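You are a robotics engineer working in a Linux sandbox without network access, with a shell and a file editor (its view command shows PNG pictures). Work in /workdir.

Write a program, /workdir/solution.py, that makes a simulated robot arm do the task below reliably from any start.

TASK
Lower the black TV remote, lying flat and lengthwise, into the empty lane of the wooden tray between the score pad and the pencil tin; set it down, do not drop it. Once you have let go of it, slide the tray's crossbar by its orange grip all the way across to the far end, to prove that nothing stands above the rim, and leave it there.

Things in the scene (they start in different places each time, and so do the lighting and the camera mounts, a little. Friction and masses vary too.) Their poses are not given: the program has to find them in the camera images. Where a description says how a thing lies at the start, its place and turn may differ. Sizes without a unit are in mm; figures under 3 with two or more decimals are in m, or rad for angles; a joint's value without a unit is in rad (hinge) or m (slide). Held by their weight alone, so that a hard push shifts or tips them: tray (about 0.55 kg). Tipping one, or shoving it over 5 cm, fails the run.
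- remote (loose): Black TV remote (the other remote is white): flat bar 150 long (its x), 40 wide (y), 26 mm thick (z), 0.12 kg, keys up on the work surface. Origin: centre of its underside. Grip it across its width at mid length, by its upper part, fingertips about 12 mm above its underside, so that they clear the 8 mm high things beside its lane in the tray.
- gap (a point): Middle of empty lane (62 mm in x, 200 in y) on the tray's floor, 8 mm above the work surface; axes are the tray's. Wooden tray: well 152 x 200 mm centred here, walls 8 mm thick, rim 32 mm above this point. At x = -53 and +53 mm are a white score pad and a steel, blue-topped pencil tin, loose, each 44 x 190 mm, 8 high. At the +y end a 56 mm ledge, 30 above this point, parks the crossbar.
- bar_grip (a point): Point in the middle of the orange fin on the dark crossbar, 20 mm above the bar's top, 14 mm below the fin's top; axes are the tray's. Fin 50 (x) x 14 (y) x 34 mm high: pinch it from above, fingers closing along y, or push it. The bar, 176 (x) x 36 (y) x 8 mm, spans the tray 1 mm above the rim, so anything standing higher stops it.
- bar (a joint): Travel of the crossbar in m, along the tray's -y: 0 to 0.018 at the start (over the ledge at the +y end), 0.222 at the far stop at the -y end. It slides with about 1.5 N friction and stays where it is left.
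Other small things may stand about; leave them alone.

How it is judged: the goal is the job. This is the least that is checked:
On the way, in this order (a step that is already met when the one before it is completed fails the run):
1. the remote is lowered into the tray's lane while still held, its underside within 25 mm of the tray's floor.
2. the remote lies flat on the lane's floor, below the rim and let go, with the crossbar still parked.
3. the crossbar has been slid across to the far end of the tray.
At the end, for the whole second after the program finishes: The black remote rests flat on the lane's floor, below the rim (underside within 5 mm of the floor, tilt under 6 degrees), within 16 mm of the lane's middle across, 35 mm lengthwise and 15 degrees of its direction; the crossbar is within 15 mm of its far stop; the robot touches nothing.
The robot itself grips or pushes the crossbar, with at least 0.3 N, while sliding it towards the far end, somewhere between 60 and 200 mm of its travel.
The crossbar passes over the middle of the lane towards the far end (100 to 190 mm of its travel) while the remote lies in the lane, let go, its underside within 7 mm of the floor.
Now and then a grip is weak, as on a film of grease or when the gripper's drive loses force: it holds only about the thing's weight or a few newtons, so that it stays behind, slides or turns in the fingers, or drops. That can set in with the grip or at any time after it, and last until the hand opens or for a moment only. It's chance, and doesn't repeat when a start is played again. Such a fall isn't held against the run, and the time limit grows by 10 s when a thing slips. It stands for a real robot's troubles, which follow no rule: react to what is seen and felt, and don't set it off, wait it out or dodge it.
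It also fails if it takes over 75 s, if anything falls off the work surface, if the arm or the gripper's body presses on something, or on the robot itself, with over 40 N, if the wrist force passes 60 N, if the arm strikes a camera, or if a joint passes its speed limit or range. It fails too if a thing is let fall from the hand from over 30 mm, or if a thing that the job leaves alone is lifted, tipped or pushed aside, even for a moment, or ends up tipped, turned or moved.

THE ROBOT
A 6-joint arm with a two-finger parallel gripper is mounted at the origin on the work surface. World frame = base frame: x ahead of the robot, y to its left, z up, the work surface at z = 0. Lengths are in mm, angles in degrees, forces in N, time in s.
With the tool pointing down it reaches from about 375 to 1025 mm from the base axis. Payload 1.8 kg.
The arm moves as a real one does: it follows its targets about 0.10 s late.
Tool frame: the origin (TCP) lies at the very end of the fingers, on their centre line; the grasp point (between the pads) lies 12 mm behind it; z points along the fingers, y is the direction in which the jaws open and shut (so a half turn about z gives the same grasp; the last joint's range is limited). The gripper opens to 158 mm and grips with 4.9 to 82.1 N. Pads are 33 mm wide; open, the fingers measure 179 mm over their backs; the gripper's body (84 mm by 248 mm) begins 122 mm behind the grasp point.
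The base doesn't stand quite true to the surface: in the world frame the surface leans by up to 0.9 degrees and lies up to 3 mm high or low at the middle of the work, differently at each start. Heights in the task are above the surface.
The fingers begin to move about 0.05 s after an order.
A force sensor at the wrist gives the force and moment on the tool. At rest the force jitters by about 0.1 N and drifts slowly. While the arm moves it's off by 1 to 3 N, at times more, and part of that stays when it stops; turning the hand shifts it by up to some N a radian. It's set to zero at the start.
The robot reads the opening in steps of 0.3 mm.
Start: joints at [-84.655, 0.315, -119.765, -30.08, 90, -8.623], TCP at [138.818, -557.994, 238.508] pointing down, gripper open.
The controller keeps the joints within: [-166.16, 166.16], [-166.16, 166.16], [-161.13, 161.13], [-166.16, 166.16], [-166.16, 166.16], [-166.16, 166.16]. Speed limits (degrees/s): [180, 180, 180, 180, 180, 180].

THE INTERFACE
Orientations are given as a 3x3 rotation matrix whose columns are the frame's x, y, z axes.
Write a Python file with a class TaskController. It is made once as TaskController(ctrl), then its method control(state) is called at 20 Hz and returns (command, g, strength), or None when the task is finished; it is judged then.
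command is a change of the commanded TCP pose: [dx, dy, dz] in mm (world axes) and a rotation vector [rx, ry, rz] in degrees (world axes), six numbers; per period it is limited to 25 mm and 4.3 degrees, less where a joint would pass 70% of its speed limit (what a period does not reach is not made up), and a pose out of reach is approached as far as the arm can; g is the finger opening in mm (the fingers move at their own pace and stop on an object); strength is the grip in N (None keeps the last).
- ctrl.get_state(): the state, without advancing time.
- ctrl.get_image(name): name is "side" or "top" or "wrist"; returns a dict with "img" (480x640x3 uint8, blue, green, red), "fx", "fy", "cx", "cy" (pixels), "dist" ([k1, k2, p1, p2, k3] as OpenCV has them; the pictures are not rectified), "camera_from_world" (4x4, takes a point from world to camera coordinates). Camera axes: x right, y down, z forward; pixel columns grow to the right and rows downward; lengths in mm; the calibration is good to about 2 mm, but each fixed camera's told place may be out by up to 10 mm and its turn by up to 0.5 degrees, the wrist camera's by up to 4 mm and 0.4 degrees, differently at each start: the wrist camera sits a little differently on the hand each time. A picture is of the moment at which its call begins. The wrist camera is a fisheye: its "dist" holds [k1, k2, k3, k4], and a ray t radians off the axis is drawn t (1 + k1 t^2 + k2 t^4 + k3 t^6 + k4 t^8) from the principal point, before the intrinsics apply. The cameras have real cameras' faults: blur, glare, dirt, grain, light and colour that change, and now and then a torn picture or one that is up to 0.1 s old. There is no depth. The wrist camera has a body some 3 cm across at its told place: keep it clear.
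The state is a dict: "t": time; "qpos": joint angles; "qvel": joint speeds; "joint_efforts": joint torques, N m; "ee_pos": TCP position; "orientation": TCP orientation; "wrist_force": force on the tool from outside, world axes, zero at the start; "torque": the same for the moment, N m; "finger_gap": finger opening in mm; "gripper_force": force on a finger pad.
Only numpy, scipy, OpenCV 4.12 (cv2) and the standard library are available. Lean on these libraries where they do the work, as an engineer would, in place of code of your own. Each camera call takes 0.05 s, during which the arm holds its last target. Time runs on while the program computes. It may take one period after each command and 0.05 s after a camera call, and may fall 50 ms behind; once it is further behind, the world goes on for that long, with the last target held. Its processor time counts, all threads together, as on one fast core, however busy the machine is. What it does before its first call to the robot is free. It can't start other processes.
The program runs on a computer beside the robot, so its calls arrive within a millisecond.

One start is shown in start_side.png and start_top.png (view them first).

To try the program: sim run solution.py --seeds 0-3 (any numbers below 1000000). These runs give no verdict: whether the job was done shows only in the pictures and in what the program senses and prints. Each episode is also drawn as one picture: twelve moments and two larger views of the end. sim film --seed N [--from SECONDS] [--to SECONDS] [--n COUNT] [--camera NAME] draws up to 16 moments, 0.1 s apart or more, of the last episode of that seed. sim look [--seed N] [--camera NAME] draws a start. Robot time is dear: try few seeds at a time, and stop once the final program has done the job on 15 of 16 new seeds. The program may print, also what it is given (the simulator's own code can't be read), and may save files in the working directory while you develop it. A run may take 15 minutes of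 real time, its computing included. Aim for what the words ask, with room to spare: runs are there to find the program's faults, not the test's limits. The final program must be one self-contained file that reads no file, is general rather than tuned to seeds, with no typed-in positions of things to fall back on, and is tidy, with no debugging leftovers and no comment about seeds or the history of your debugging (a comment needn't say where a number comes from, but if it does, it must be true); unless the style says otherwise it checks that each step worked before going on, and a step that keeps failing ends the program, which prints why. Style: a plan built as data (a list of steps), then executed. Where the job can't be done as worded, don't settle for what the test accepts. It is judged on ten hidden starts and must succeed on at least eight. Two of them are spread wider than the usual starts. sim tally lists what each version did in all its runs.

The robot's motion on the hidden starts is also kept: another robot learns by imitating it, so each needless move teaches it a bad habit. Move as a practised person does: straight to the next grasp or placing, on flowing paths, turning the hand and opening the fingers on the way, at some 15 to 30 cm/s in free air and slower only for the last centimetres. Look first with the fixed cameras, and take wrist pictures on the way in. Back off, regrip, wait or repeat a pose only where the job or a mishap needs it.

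View /workdir/start_side.png

View /workdir/start_top.png

```bash
cd /workdir; ls -la; sim --help; sim run --help; sim look --help; sim film --help; python3 -V; nproc
```

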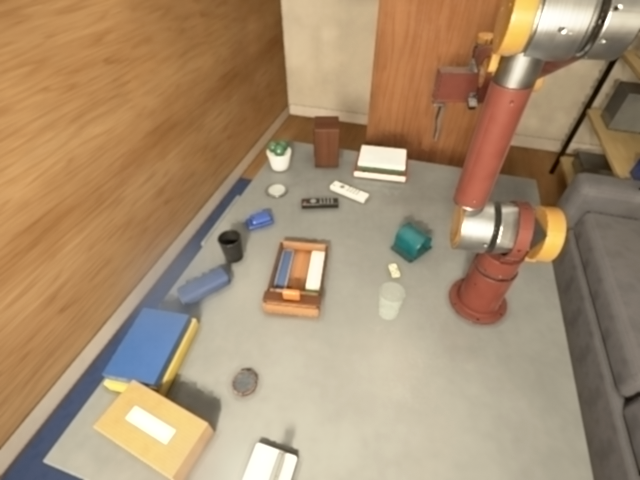

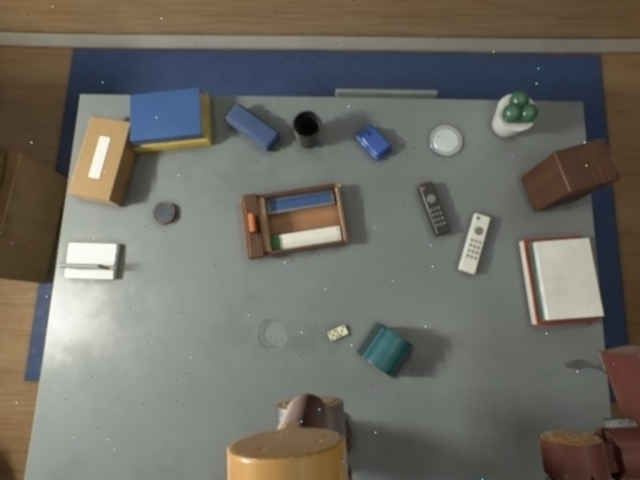

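```text
total 608
drwxr-xr-x  3 agent agent   4096 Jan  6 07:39 .
drwxr-xr-x 23 root  root    4096 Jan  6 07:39 ..
drwxr-xr-x  2 agent agent   4096 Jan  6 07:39 pics
-rw-r--r--  1 agent agent 323018 Jan  1  1970 start_side.png
-rw-r--r--  1 agent agent 285114 Jan  1  1970 start_top.png
usage: sim [-h] {run,look,film,tally} ...

positional arguments:
  {run,look,film,tally}

options:
  -h, --help            show this help message and exit
usage: sim run [-h] [--seeds SEEDS] [--film] program

positional arguments:
  program

options:
  -h, --help     show this help message and exit
  --seeds SEEDS
  --film
usage: sim look [-h] [--seed SEED] [--camera CAMERA]

options:
  -h, --help       show this help message and exit
  --seed SEED
  --camera CAMERA
usage: sim film [-h] [--seed SEED] [--from START] [--to STOP] [--n N]
                [--camera CAMERA]

options:
  -h, --help       show this help message and exit
  --seed SEED
  --from START
  --to STOP
  --n N
  --camera CAMERA
Python 3.13.15
4
```

```bash
cd /workdir; for s in 1 2 3 4 5 6; do sim look --seed $s --camera top; done; sim look --seed 1 --camera wrist; sim look --seed 1; ls -la . pics; sim tally
```

```text
picture: /workdir/pics/look_1.png
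picture: /workdir/pics/look_2.png
picture: /workdir/pics/look_3.png
picture: /workdir/pics/look_4.png
picture: /workdir/pics/look_5.png
picture: /workdir/pics/look_6.png
picture: /workdir/pics/look_7.png
picture: /workdir/pics/look_8.png
.:
total 608
drwxr-xr-x  3 agent agent   4096 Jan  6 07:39 .
drwxr-xr-x 23 root  root    4096 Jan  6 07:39 ..
drwxr-xr-x  2 agent agent   4096 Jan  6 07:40 pics
-rw-r--r--  1 agent agent 323018 Jan  1  1970 start_side.png
-rw-r--r--  1 agent agent 285114 Jan  1  1970 start_top.png

pics:
total 2476
drwxr-xr-x 2 agent agent   4096 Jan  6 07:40 .
drwxr-xr-x 3 agent agent   4096 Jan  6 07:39 ..
-rw-r--r-- 1 agent agent 290876 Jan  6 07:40 look_1.png
-rw-r--r-- 1 agent agent 350427 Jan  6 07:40 look_2.png
-rw-r--r-- 1 agent agent 295320 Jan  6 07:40 look_3.png
-rw-r--r-- 1 agent agent 289873 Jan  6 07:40 look_4.png
-rw-r--r-- 1 agent agent 292212 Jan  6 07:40 look_5.png
-rw-r--r-- 1 agent agent 353621 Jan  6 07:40 look_6.png
-rw-r--r-- 1 agent agent 333941 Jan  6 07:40 look_7.png
-rw-r--r-- 1 agent agent 299330 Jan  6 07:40 look_8.png
no runs yet
```

```bash
cd /workdir; python3 -c "
import cv2,numpy as np
I=[cv2.imread(f'pics/look_{i}.png') for i in range(1,9)]
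print([i.shape for i in I])
cv2.imwrite('m.png',np.vstack([np.hstack(I[0:2]),np.hstack(I[2:4])]))
cv2.imwrite('m2.png',np.vstack([np.hstack(I[4:6]),np.hstack(I[6:8])]))"
```

View /workdir/m.png

View /workdir/m2.png

```text
[(480, 640, 3), (480, 640, 3), (480, 640, 3), (480, 640, 3), (480, 640, 3), (480, 640, 3), (480, 640, 3), (480, 640, 3)]
```

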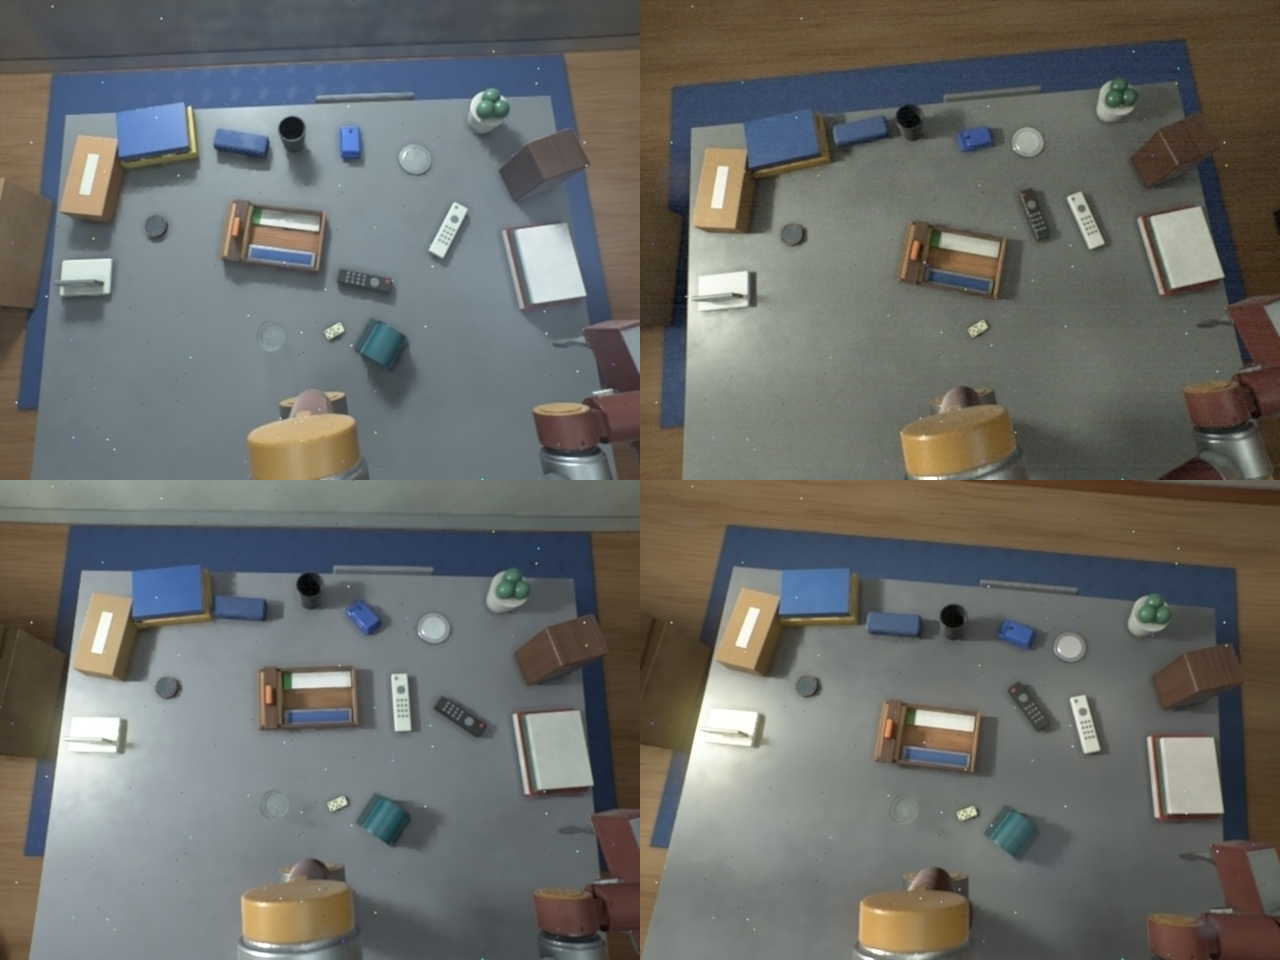

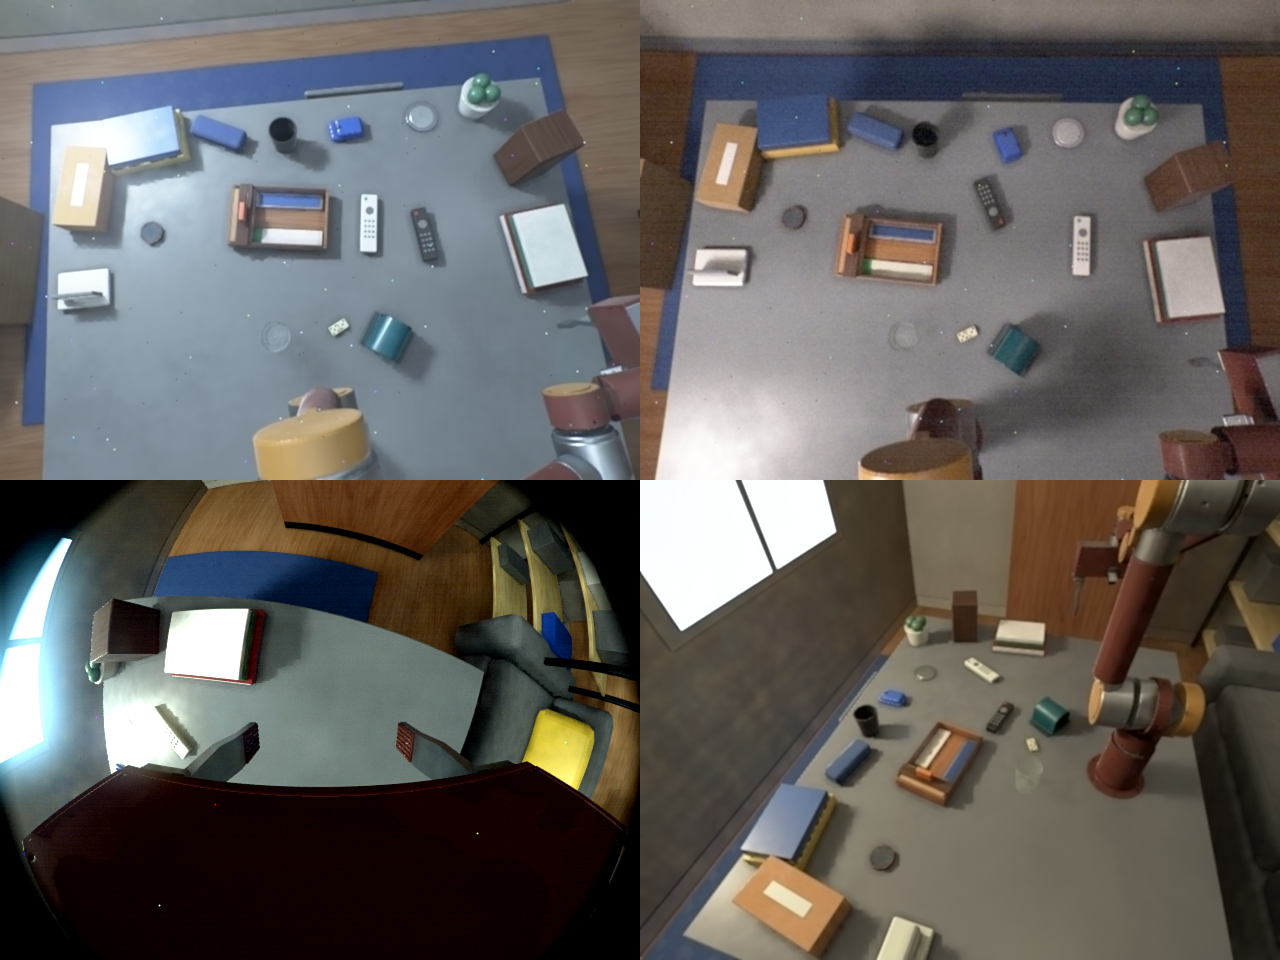

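```bash
cd /workdir; mkdir -p data; cat > dump.py <<'E'
import pickle,os,time,numpy as np
class TaskController:
    def __init__(s,ctrl):
        s.c=ctrl
        d={'state':ctrl.get_state()}
        for n in ('top','side','wrist'):
            d[n]=[ctrl.get_image(n) for _ in range(3)]
        k=len([f for f in os.listdir('/workdir/data') if f.startswith('d_')])
        pickle.dump(d,open(f'/workdir/data/d_{k:02d}_{os.getpid()}.pkl','wb'))
        np.set_printoptions(precision=3,suppress=True)
        if k==0:
          print(d['state'])
          for n in ('top','side','wrist'): print(n,{a:b for a,b in d[n][0].items() if a!='img'})
    def control(s,st): return None
E
time sim run dump.py --seeds 0-0; ls data
```

```text
seed 0: ran (1.75 s)
  peaks (forces smoothed over 0.04 s; joint_speed as a share of its limit): {'wrist_N': 0.12, 'joint_speed': 0.0}
  printed:
    {'t': 0.0, 'qpos': array([ -84.652,    0.316, -119.776,  -29.695,   90.003,   -8.625]), 'qvel': array([-0.131, -0.026,  0.017, -0.06 , -0.289, -0.013]), 'joint_efforts': array([ -0.047, -37.635,  31.131,  -5.585,  -0.018,   0.027]), 'ee_pos': array([ 138.657, -555.842,  237.059]), 'orientation': array([[ 0.241, -0.97 , -0.001],
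           [-0.97 , -0.241,  0.007],
           [-0.007, -0.001, -1.   ]]), 'wrist_force': array([0., 0., 0.]), 'torque': array([-0.   , -0.001,  0.   ]), 'gripper_force': 0.0, 'finger_gap': 157.82399999999998}
    top {'fx': 436.02666666666664, 'fy': 436.02666666666664, 'cx': 319.5, 'cy': 239.5, 'dist': array([-0.05,  0.06,  0.  ,  0.  ,  0.  ]), 'camera_from_world': array([[  -0.029,   -1.   ,   -0.011,   -8.16 ],
           [  -0.979,    0.03 ,   -0.202,  513.022],
           [   0.202,    0.005,   -0.979, 1111.989],
           [   0.   ,    0.   ,    0.   ,    1.   ]])}
    side {'fx': 349.69333333333327, 'fy': 349.48, 'cx': 320.84666666666664, 'cy': 244.40666666666667, 'dist': array([0., 0., 0., 0., 0.]), 'camera_from_world': array([[  -0.945,   -0.328,    0.014,  469.993],
           [  -0.249,    0.688,   -0.682,  184.761],
           [   0.214,   -0.648,   -0.731, 1069.81 ],
           [   0.   ,    0.   ,    0.   ,    1.   ]])}
    wrist {'fx': 213.91, 'fy': 214.26, 'cx': 322.21, 'cy': 234.31, 'dist': array([-0.018, -0.007,  0.001, -0.   ]), 'camera_from_world': array([[ -0.97 ,  -0.242,   0.   ,   9.036],
           [ -0.236,   0.949,   0.209, 532.219],
           [ -0.051,   0.203,  -0.978, 589.36 ],
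           [  0.   ,   0.   ,   0.   ,   1.   ]])}
1 run
d_00_1362.pkl

real	0m5.168s
user	0m0.026s
sys	0m0.007s
```

```bash
cd /workdir; sim run dump.py --seeds 1-23 | tail -3; ls data; python3 -c "
import pickle,glob,numpy as np
np.set_printoptions(precision=3,suppress=True)
for f in sorted(glob.glob('data/d_*')):
    d=pickle.load(open(f,'rb'));s=d['state']
    T=np.eye(4);T[:3,:3]=s['orientation'];T[:3,3]=s['ee_pos']
    W=np.linalg.inv(T)@np.linalg.inv(d['wrist'][0]['camera_from_world'])
    print(f,s['ee_pos'],np.linalg.inv(d['top'][0]['camera_from_world'])[:3,3],np.linalg.inv(d['side'][0]['camera_from_world'])[:3,3],W[:3,3],W[:3,2],W[:3,0])
"
```

```text
seed 23: ran (1.75 s)
  peaks (forces smoothed over 0.04 s; joint_speed as a share of its limit): {'wrist_N': 0.25, 'joint_speed': 0.0}
23 run
d_00_1362.pkl
d_01_1914.pkl
d_02_1916.pkl
d_03_1918.pkl
d_04_1912.pkl
d_05_3879.pkl
d_06_3935.pkl
d_07_3938.pkl
d_08_3979.pkl
d_09_5462.pkl
d_10_5808.pkl
d_11_6013.pkl
d_12_6001.pkl
d_13_7431.pkl
d_14_7832.pkl
d_15_8117.pkl
d_16_8142.pkl
d_17_9162.pkl
d_18_10092.pkl
d_19_9848.pkl
d_20_10268.pkl
d_21_11135.pkl
d_22_11797.pkl
d_23_11905.pkl
data/d_00_1362.pkl [ 138.657 -555.842  237.059] [ 276.798  -29.015 1192.61 ] [261.055 719.791 901.817] [  69.204   -9.202 -228.517] [-0.202  0.001  0.979] [ 0.     1.    -0.001]
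data/d_01_1914.pkl [ 138.725 -555.479  234.255] [ 265.76    -4.599 1216.572] [255.422 737.888 936.92 ] [  69.219   -9.158 -228.508] [-0.202  0.001  0.979] [ 0.     1.    -0.001]
data/d_02_1916.pkl [ 138.81  -555.456  234.225] [ 263.45   -13.728 1211.985] [226.968 751.123 892.53 ] [  69.223   -9.164 -228.512] [-0.202  0.001  0.979] [ 0.     1.    -0.001]
data/d_03_1918.pkl [ 138.138 -551.185  231.908] [ 266.598  -17.451 1214.614] [284.102 715.134 925.491] [  69.1     -9.205 -228.178] [-0.203  0.001  0.979] [ 0.     1.    -0.001]
data/d_04_1912.pkl [ 138.546 -555.517  234.214] [ 269.061   -5.981 1210.686] [271.793 741.955 909.984] [  69.221   -9.181 -228.51 ] [-0.202  0.001  0.979] [ 0.     1.    -0.001]
data/d_05_3879.pkl [ 138.273 -551.134  231.884] [ 266.397  -11.879 1197.642] [241.584 725.65  924.291] [  69.098   -9.19  -228.148] [-0.203  0.001  0.979] [ 0.     1.    -0.001]
data/d_06_3935.pkl [ 138.54  -555.862  237.055] [ 304.357  -24.584 1208.144] [269.097 729.228 916.204] [  69.208   -9.21  -228.525] [-0.202  0.001  0.979] [ 0.     1.    -0.001]
data/d_07_3938.pkl [ 138.342 -551.069  229.639] [ 241.444  -33.045 1192.376] [234.941 714.054 924.299] [  68.927   -9.194 -227.259] [-0.205  0.001  0.979] [ 0.     1.    -0.001]
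data/d_08_3979.pkl [ 138.609 -555.487  234.2  ] [ 294.281   -0.219 1207.918] [279.192 727.9   934.341] [  69.228   -9.172 -228.524] [-0.202  0.001  0.979] [ 0.     1.    -0.001]
data/d_09_5462.pkl [ 138.135 -551.148  229.631] [ 281.267   -0.234 1215.997] [282.398 749.999 911.693] [  68.802   -9.211 -226.671] [-0.206  0.001  0.979] [ 0.     1.    -0.001]
data/d_10_5808.pkl [ 138.174 -551.117  229.624] [ 305.673  -27.329 1222.451] [287.142 744.246 942.637] [  68.929   -9.199 -227.279] [-0.205  0.001  0.979] [ 0.     1.    -0.001]
data/d_11_6013.pkl [ 138.307 -551.121  229.618] [ 261.755    7.463 1200.293] [233.31  755.127 921.725] [  68.882   -9.151 -227.054] [-0.205  0.001  0.979] [ 0.     1.    -0.001]
data/d_12_6001.pkl [ 138.262 -551.166  231.911] [ 253.795  -10.513 1215.975] [263.54  729.434 932.169] [  69.105   -9.189 -228.185] [-0.203  0.001  0.979] [ 0.     1.    -0.001]
data/d_13_7431.pkl [ 138.182 -551.125  229.638] [ 300.969  -14.729 1219.728] [255.452 730.009 932.59 ] [  68.932   -9.192 -227.265] [-0.205  0.001  0.979] [ 0.     1.    -0.001]
data/d_14_7832.pkl [ 138.282 -551.122  229.612] [ 278.327    1.586 1205.821] [245.215 729.434 905.573] [  68.939   -9.202 -227.294] [-0.205  0.001  0.979] [ 0.     1.    -0.001]
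data/d_15_8117.pkl [ 138.296 -551.065  229.63 ] [ 262.467  -18.788 1213.05 ] [252.839 730.463 929.432] [  68.93    -9.201 -227.267] [-0.205  0.001  0.979] [ 0.     1.    -0.001]
data/d_16_8142.pkl [ 138.183 -551.194  231.919] [ 266.875  -23.534 1215.641] [280.159 720.153 900.338] [  69.097   -9.2   -228.181] [-0.203  0.001  0.979] [ 0.     1.    -0.001]
data/d_17_9162.pkl [ 138.291 -551.105  231.862] [ 287.841   -9.187 1199.394] [250.499 709.04  908.249] [  69.101   -9.197 -228.169] [-0.203  0.001  0.979] [ 0.     1.    -0.001]
data/d_18_10092.pkl [ 138.314 -551.13   231.887] [ 281.41   -22.828 1204.915] [252.253 721.133 922.842] [  69.105   -9.203 -228.169] [-0.203  0.001  0.979] [ 0.     1.    -0.001]
data/d_19_9848.pkl [ 138.753 -555.818  237.049] [ 262.792  -28.968 1208.135] [236.37  737.184 929.5  ] [  69.209   -9.183 -228.529] [-0.202  0.001  0.979] [ 0.     1.    -0.001]
data/d_20_10268.pkl [ 138.693 -555.485  234.181] [ 277.737   19.768 1217.227] [241.67  726.566 896.348] [  69.221   -9.178 -228.508] [-0.202  0.001  0.979] [ 0.     1.    -0.001]
data/d_21_11135.pkl [ 138.102 -551.158  229.622] [ 303.923   16.425 1206.856] [262.916 746.854 909.583] [  68.932   -9.199 -227.268] [-0.205  0.001  0.979] [ 0.     1.    -0.001]
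data/d_22_11797.pkl [ 138.568 -555.859  237.045] [ 265.158  -17.185 1188.093] [262.456 730.882 915.334] [  69.207   -9.194 -228.539] [-0.202  0.001  0.979] [ 0.     1.    -0.001]
data/d_23_11905.pkl [ 138.676 -555.49   234.188] [ 271.845    2.104 1223.763] [239.084 729.176 920.159] [  69.222   -9.17  -228.506] [-0.202  0.001  0.979] [ 0.     1.    -0.001]
```

```bash
cd /workdir; cat > util.py <<'E'
import pickle,glob,numpy as np,cv2
np.set_printoptions(precision=2,suppress=True,linewidth=160)
def load(): return [pickle.load(open(f,'rb')) for f in sorted(glob.glob('data/d_*'))]
def proj(c,P):
    T=c['camera_from_world'];p=P@T[:3,:3].T+T[:3,3];d=c['dist']
    if len(d)==4:
        r=np.hypot(p[...,0],p[...,1])+1e-9;t=np.arctan2(r,p[...,2]);t2=t*t
        s=t*(1+t2*(d[0]+t2*(d[1]+t2*(d[2]+t2*d[3]))))/r;x=p[...,0]*s;y=p[...,1]*s
    else:
        x=p[...,0]/p[...,2];y=p[...,1]/p[...,2];r=x*x+y*y;s=1+r*(d[0]+r*(d[1]+r*d[4]));x=x*s;y=y*s
    return np.stack([x*c['fx']+c['cx'],y*c['fy']+c['cy']],-1)
def ortho(c,z,x0,x1,y0,y1,res):
    X,Y=np.meshgrid(np.arange(x1,x0,-res),np.arange(y1,y0,-res),indexing='ij')
    uv=proj(c,np.stack([X,Y,np.full(X.shape,z)],-1).astype(float)).astype(np.float32)
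    return cv2.remap(c['img'],uv[...,0],uv[...,1],cv2.INTER_CUBIC)
def grid(I,n):
    I=list(I)
    while len(I)%n: I.append(np.zeros_like(I[0]))
    return np.vstack([np.hstack(I[i:i+n]) for i in range(0,len(I),n)])
E
python3 -c "
from util import *
D=load()
cv2.imwrite('m.png',grid([ortho(d['top'][0],25,300,950,-600,350,2.5) for d in D],4))
"
```

View /workdir/m.png

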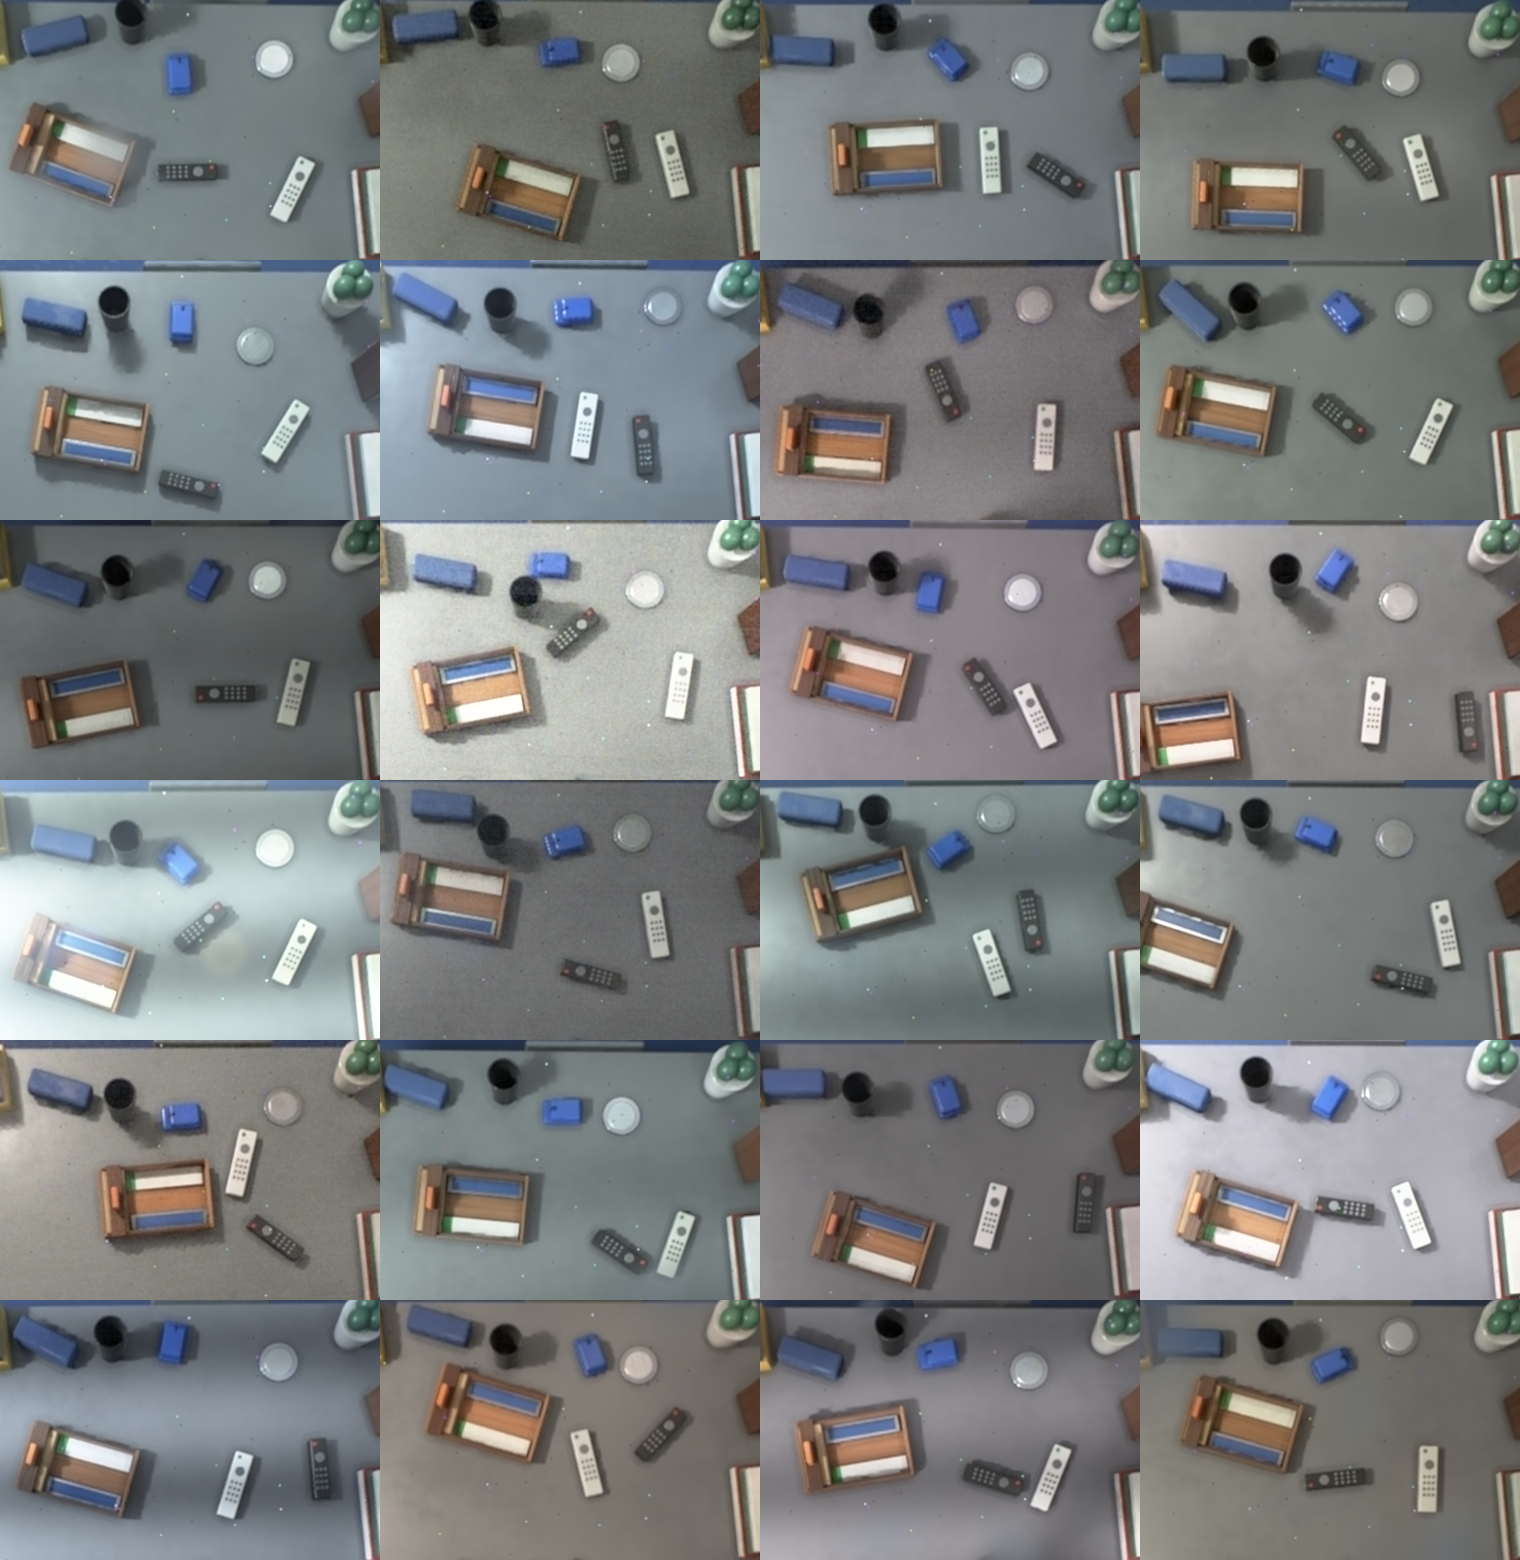

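```bash
cd /workdir; cat > coarse.py <<'E'
from util import *
import time
def rotz(a): c,s=np.cos(a),np.sin(a);return np.array([[c,-s,0],[s,c,0],[0,0,1.]])
def plan(c,z,box,res):
    xs=np.arange(box[0],box[1],res);ys=np.arange(box[2],box[3],res)
    X,Y=np.meshgrid(xs,ys)
    uv=proj(c,np.stack([X,Y,np.full(X.shape,z)],-1).astype(float)).astype(np.float32)
    im=cv2.remap(cv2.medianBlur(c['img'],3),uv[...,0],uv[...,1],cv2.INTER_LINEAR,borderMode=cv2.BORDER_REPLICATE)
    return np.log(im.astype(np.float32)+8),xs,ys
def rect(yaw,r,n,res):
    g=(np.arange(2*n+1)-n)*res;X,Y=np.meshgrid(g,g);c,s=np.cos(yaw),np.sin(yaw)
    u=c*X+s*Y;v=-s*X+c*Y
    f=lambda a,lo,hi:np.clip(np.minimum(a-lo,hi-a)/res+.5,0,1)
    return (f(u,r[0],r[1])*f(v,r[2],r[3])).astype(np.float32)
def tray(c):
    res=6.;L,xs,ys=plan(c,28,(200,1050,-550,600),res)
    F=np.dstack([L[...,2]-L[...,0],L.mean(2)*.3]);best=(-1,)
    for yaw in np.radians(np.arange(-60,61,4)):
      for sg in(1,-1):
        T=np.zeros((61,61,2),np.float32)
        for r,v in[((-84,84,-108,160),(.7,0)),((sg*53-22,sg*53+22,-95,95),(0,.2)),((-sg*53-20,-sg*53+20,-93,93),(-.6,0)),((-25,25,122,138),(1.2,.05))]:
            m=rect(yaw,(r[0],r[1],r[2]-26,r[3]-26),30,res)[...,None];T=T*(1-m)+m*np.float32(v)
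        S=cv2.matchTemplate(F,T,cv2.TM_CCOEFF_NORMED);_,m,_,l=cv2.minMaxLoc(S)
        if m>best[0]:best=(m,np.array([xs[l[0]+30],ys[l[1]+30]])-rotz(yaw)[:2,1]*26,yaw,sg)
    return best
def remote(c):
    res=4.;L,xs,ys=plan(c,24,(200,1000,-650,500),res)
    G=L.mean(2);best=(-9,)
    ch=np.hypot(L[...,2]-L[...,0]-np.median(L[...,2]-L[...,0]),L[...,1]-G-np.median(L[...,1]-G))
    for yaw in np.radians(np.arange(0,180,6)):
        def mean(I,r):
            k=rect(yaw,r,24,res);return cv2.filter2D(I,-1,k/k.sum())
        s=[mean(G,o)-mean(G,i) for o,i in[((-70,70,24,32),(-70,70,10,18)),((-70,70,-32,-24),(-70,70,-18,-10)),((79,89,-18,18),(62,72,-18,18)),((-89,-79,-18,18),(-72,-62,-18,18))]]
        S=np.mean(s,0)+np.min(s,0)-1.5*mean(ch,(-70,70,-16,16));_,m,_,l=cv2.minMaxLoc(S)
        if m>best[0]:best=(m,np.array([xs[l[0]],ys[l[1]]]),yaw)
    return best
if __name__=='__main__':
  out=[]
  for d in load():
    c=d['top'][0];t0=time.process_time();t=tray(c);t1=time.process_time();r=remote(c);print(t,r,round(t1-t0,2),round(time.process_time()-t1,2))
    im=c['img'].copy()
    for p,yaw,b in[(t[1],t[2],(-84,84,-108,160)),(r[1],r[2],(-75,75,-20,20))]:
        P=np.array([[b[0],b[2],0],[b[1],b[2],0],[b[1],b[3],0],[b[0],b[3],0]])@rotz(yaw).T+[*p,26]
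        cv2.polylines(im,[proj(c,P).round().astype(np.int32)],True,(0,255,0))
    out.append(im[100:340,180:560])
  cv2.imwrite('m.png',grid(out,4))
E
python3 coarse.py
```

View /workdir/m.png

```text
(0.8100183010101318, array([551.11, 145.57]), np.float64(-0.3490658503988659), 1) (0.5408199429512024, array([900.,  70.]), np.float64(1.7802358370342162)) 0.13 0.65
(0.863095223903656, array([456.83, -22.99]), np.float64(-0.2792526803190927), 1) (0.5148608684539795, array([884.,  66.]), np.float64(0.8377580409572782)) 0.13 0.64
(0.8676110506057739, array([555.81,   6.06]), np.float64(0.06981317007977318), 1) (0.7164252996444702, array([876.,  14.]), np.float64(0.9424777960769379)) 0.13 0.65
(0.8755040168762207, array([456.19,  48.06]), np.float64(-0.06981317007977318), 1) (0.6825646758079529, array([796.,  14.]), np.float64(0.8377580409572782)) 0.13 0.67
(0.8439525365829468, array([518.59,  96.57]), np.float64(-0.20943951023931956), 1) (0.6127836108207703, array([808.,  58.]), np.float64(0.0)) 0.13 0.64
(0.7992111444473267, array([574.38,  60.25]), np.float64(-0.13962634015954636), -1) (0.5397213101387024, array([808.,  38.]), np.float64(0.3141592653589793)) 0.13 0.65
(0.834305465221405, array([486.19, 138.06]), np.float64(-0.06981317007977318), -1) (0.4370662271976471, array([ 640., -134.]), np.float64(0.4188790204786391)) 0.13 0.65
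(0.8591912388801575, array([566.59, 132.57]), np.float64(-0.20943951023931956), 1) (0.7866508960723877, array([800., 122.]), np.float64(2.4085543677521746)) 0.14 0.65
(0.8733481764793396, array([493.41, 126.57]), np.float64(0.20943951023931956), -1) (0.6585410833358765, array([812.,  22.]), np.float64(1.1519173063162575)) 0.13 0.63
(0.8116561770439148, array([529.41,  96.57]), np.float64(0.20943951023931956), -1) (0.5324198007583618, array([ 652., -158.]), np.float64(2.303834612632515)) 0.13 0.64
(0.8473392128944397, array([558.83,  97.01]), np.float64(-0.2792526803190927), 1) (0.6834083199501038, array([816.,  14.]), np.float64(1.0471975511965976)) 0.13 0.64
(0.8556810021400452, array([419.62, 216.25]), np.float64(0.13962634015954636), -1) (0.7817174792289734, array([788., -22.]), np.float64(0.10471975511965978)) 0.13 0.64
(0.6193203926086426, array([485.11, 139.57]), np.float64(-0.3490658503988659), -1) (0.3156331181526184, array([440.,  14.]), np.float64(2.827433388230814)) 0.14 0.65
(0.7359544634819031, array([650.59, 150.57]), np.float64(-0.20943951023931956), 1) (0.4418703019618988, array([788.,  66.]), np.float64(3.036872898470133)) 0.13 0.64
(0.7863540649414062, array([669.17,  73.01]), np.float64(0.2792526803190927), -1) (0.47409021854400635, array([864., 102.]), np.float64(2.0943951023931953)) 0.13 0.64
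(0.792181670665741, array([539.11, 241.57]), np.float64(-0.3490658503988659), -1) (0.6446676254272461, array([828.,  50.]), np.float64(0.20943951023931956)) 0.13 0.66
(0.8310092091560364, array([551.62, -65.75]), np.float64(0.13962634015954636), 1) (0.6937150359153748, array([796.,  86.]), np.float64(1.9896753472735358)) 0.13 0.64
(0.8617255687713623, array([532.38,  96.25]), np.float64(-0.13962634015954636), -1) (0.6422483325004578, array([852.,   2.]), np.float64(1.4660765716752369)) 0.13 0.64
(0.871271014213562, array([444.83,  43.01]), np.float64(-0.2792526803190927), -1) (0.5245382189750671, array([804.,  82.]), np.float64(0.8377580409572782)) 0.14 0.64
(0.8491401672363281, array([492.83,  79.01]), np.float64(-0.2792526803190927), -1) (0.8364983201026917, array([836.,  42.]), np.float64(0.4188790204786391)) 0.13 0.64
(0.8254979252815247, array([516.83, 133.01]), np.float64(-0.2792526803190927), 1) (0.6373669505119324, array([832., 114.]), np.float64(2.199114857512855)) 0.13 0.64
(0.8405213356018066, array([654.83,  55.01]), np.float64(-0.2792526803190927), -1) (0.7078924179077148, array([832.,   2.]), np.float64(1.0471975511965976)) 0.13 0.63
(0.8591732382774353, array([577.41,  84.57]), np.float64(0.20943951023931956), -1) (0.591286838054657, array([892., -18.]), np.float64(1.7802358370342162)) 0.13 0.64
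(0.8319379687309265, array([630.83,  73.01]), np.float64(-0.2792526803190927), 1) (0.6796796321868896, array([868., -22.]), np.float64(1.7802358370342162)) 0.13 0.65
```

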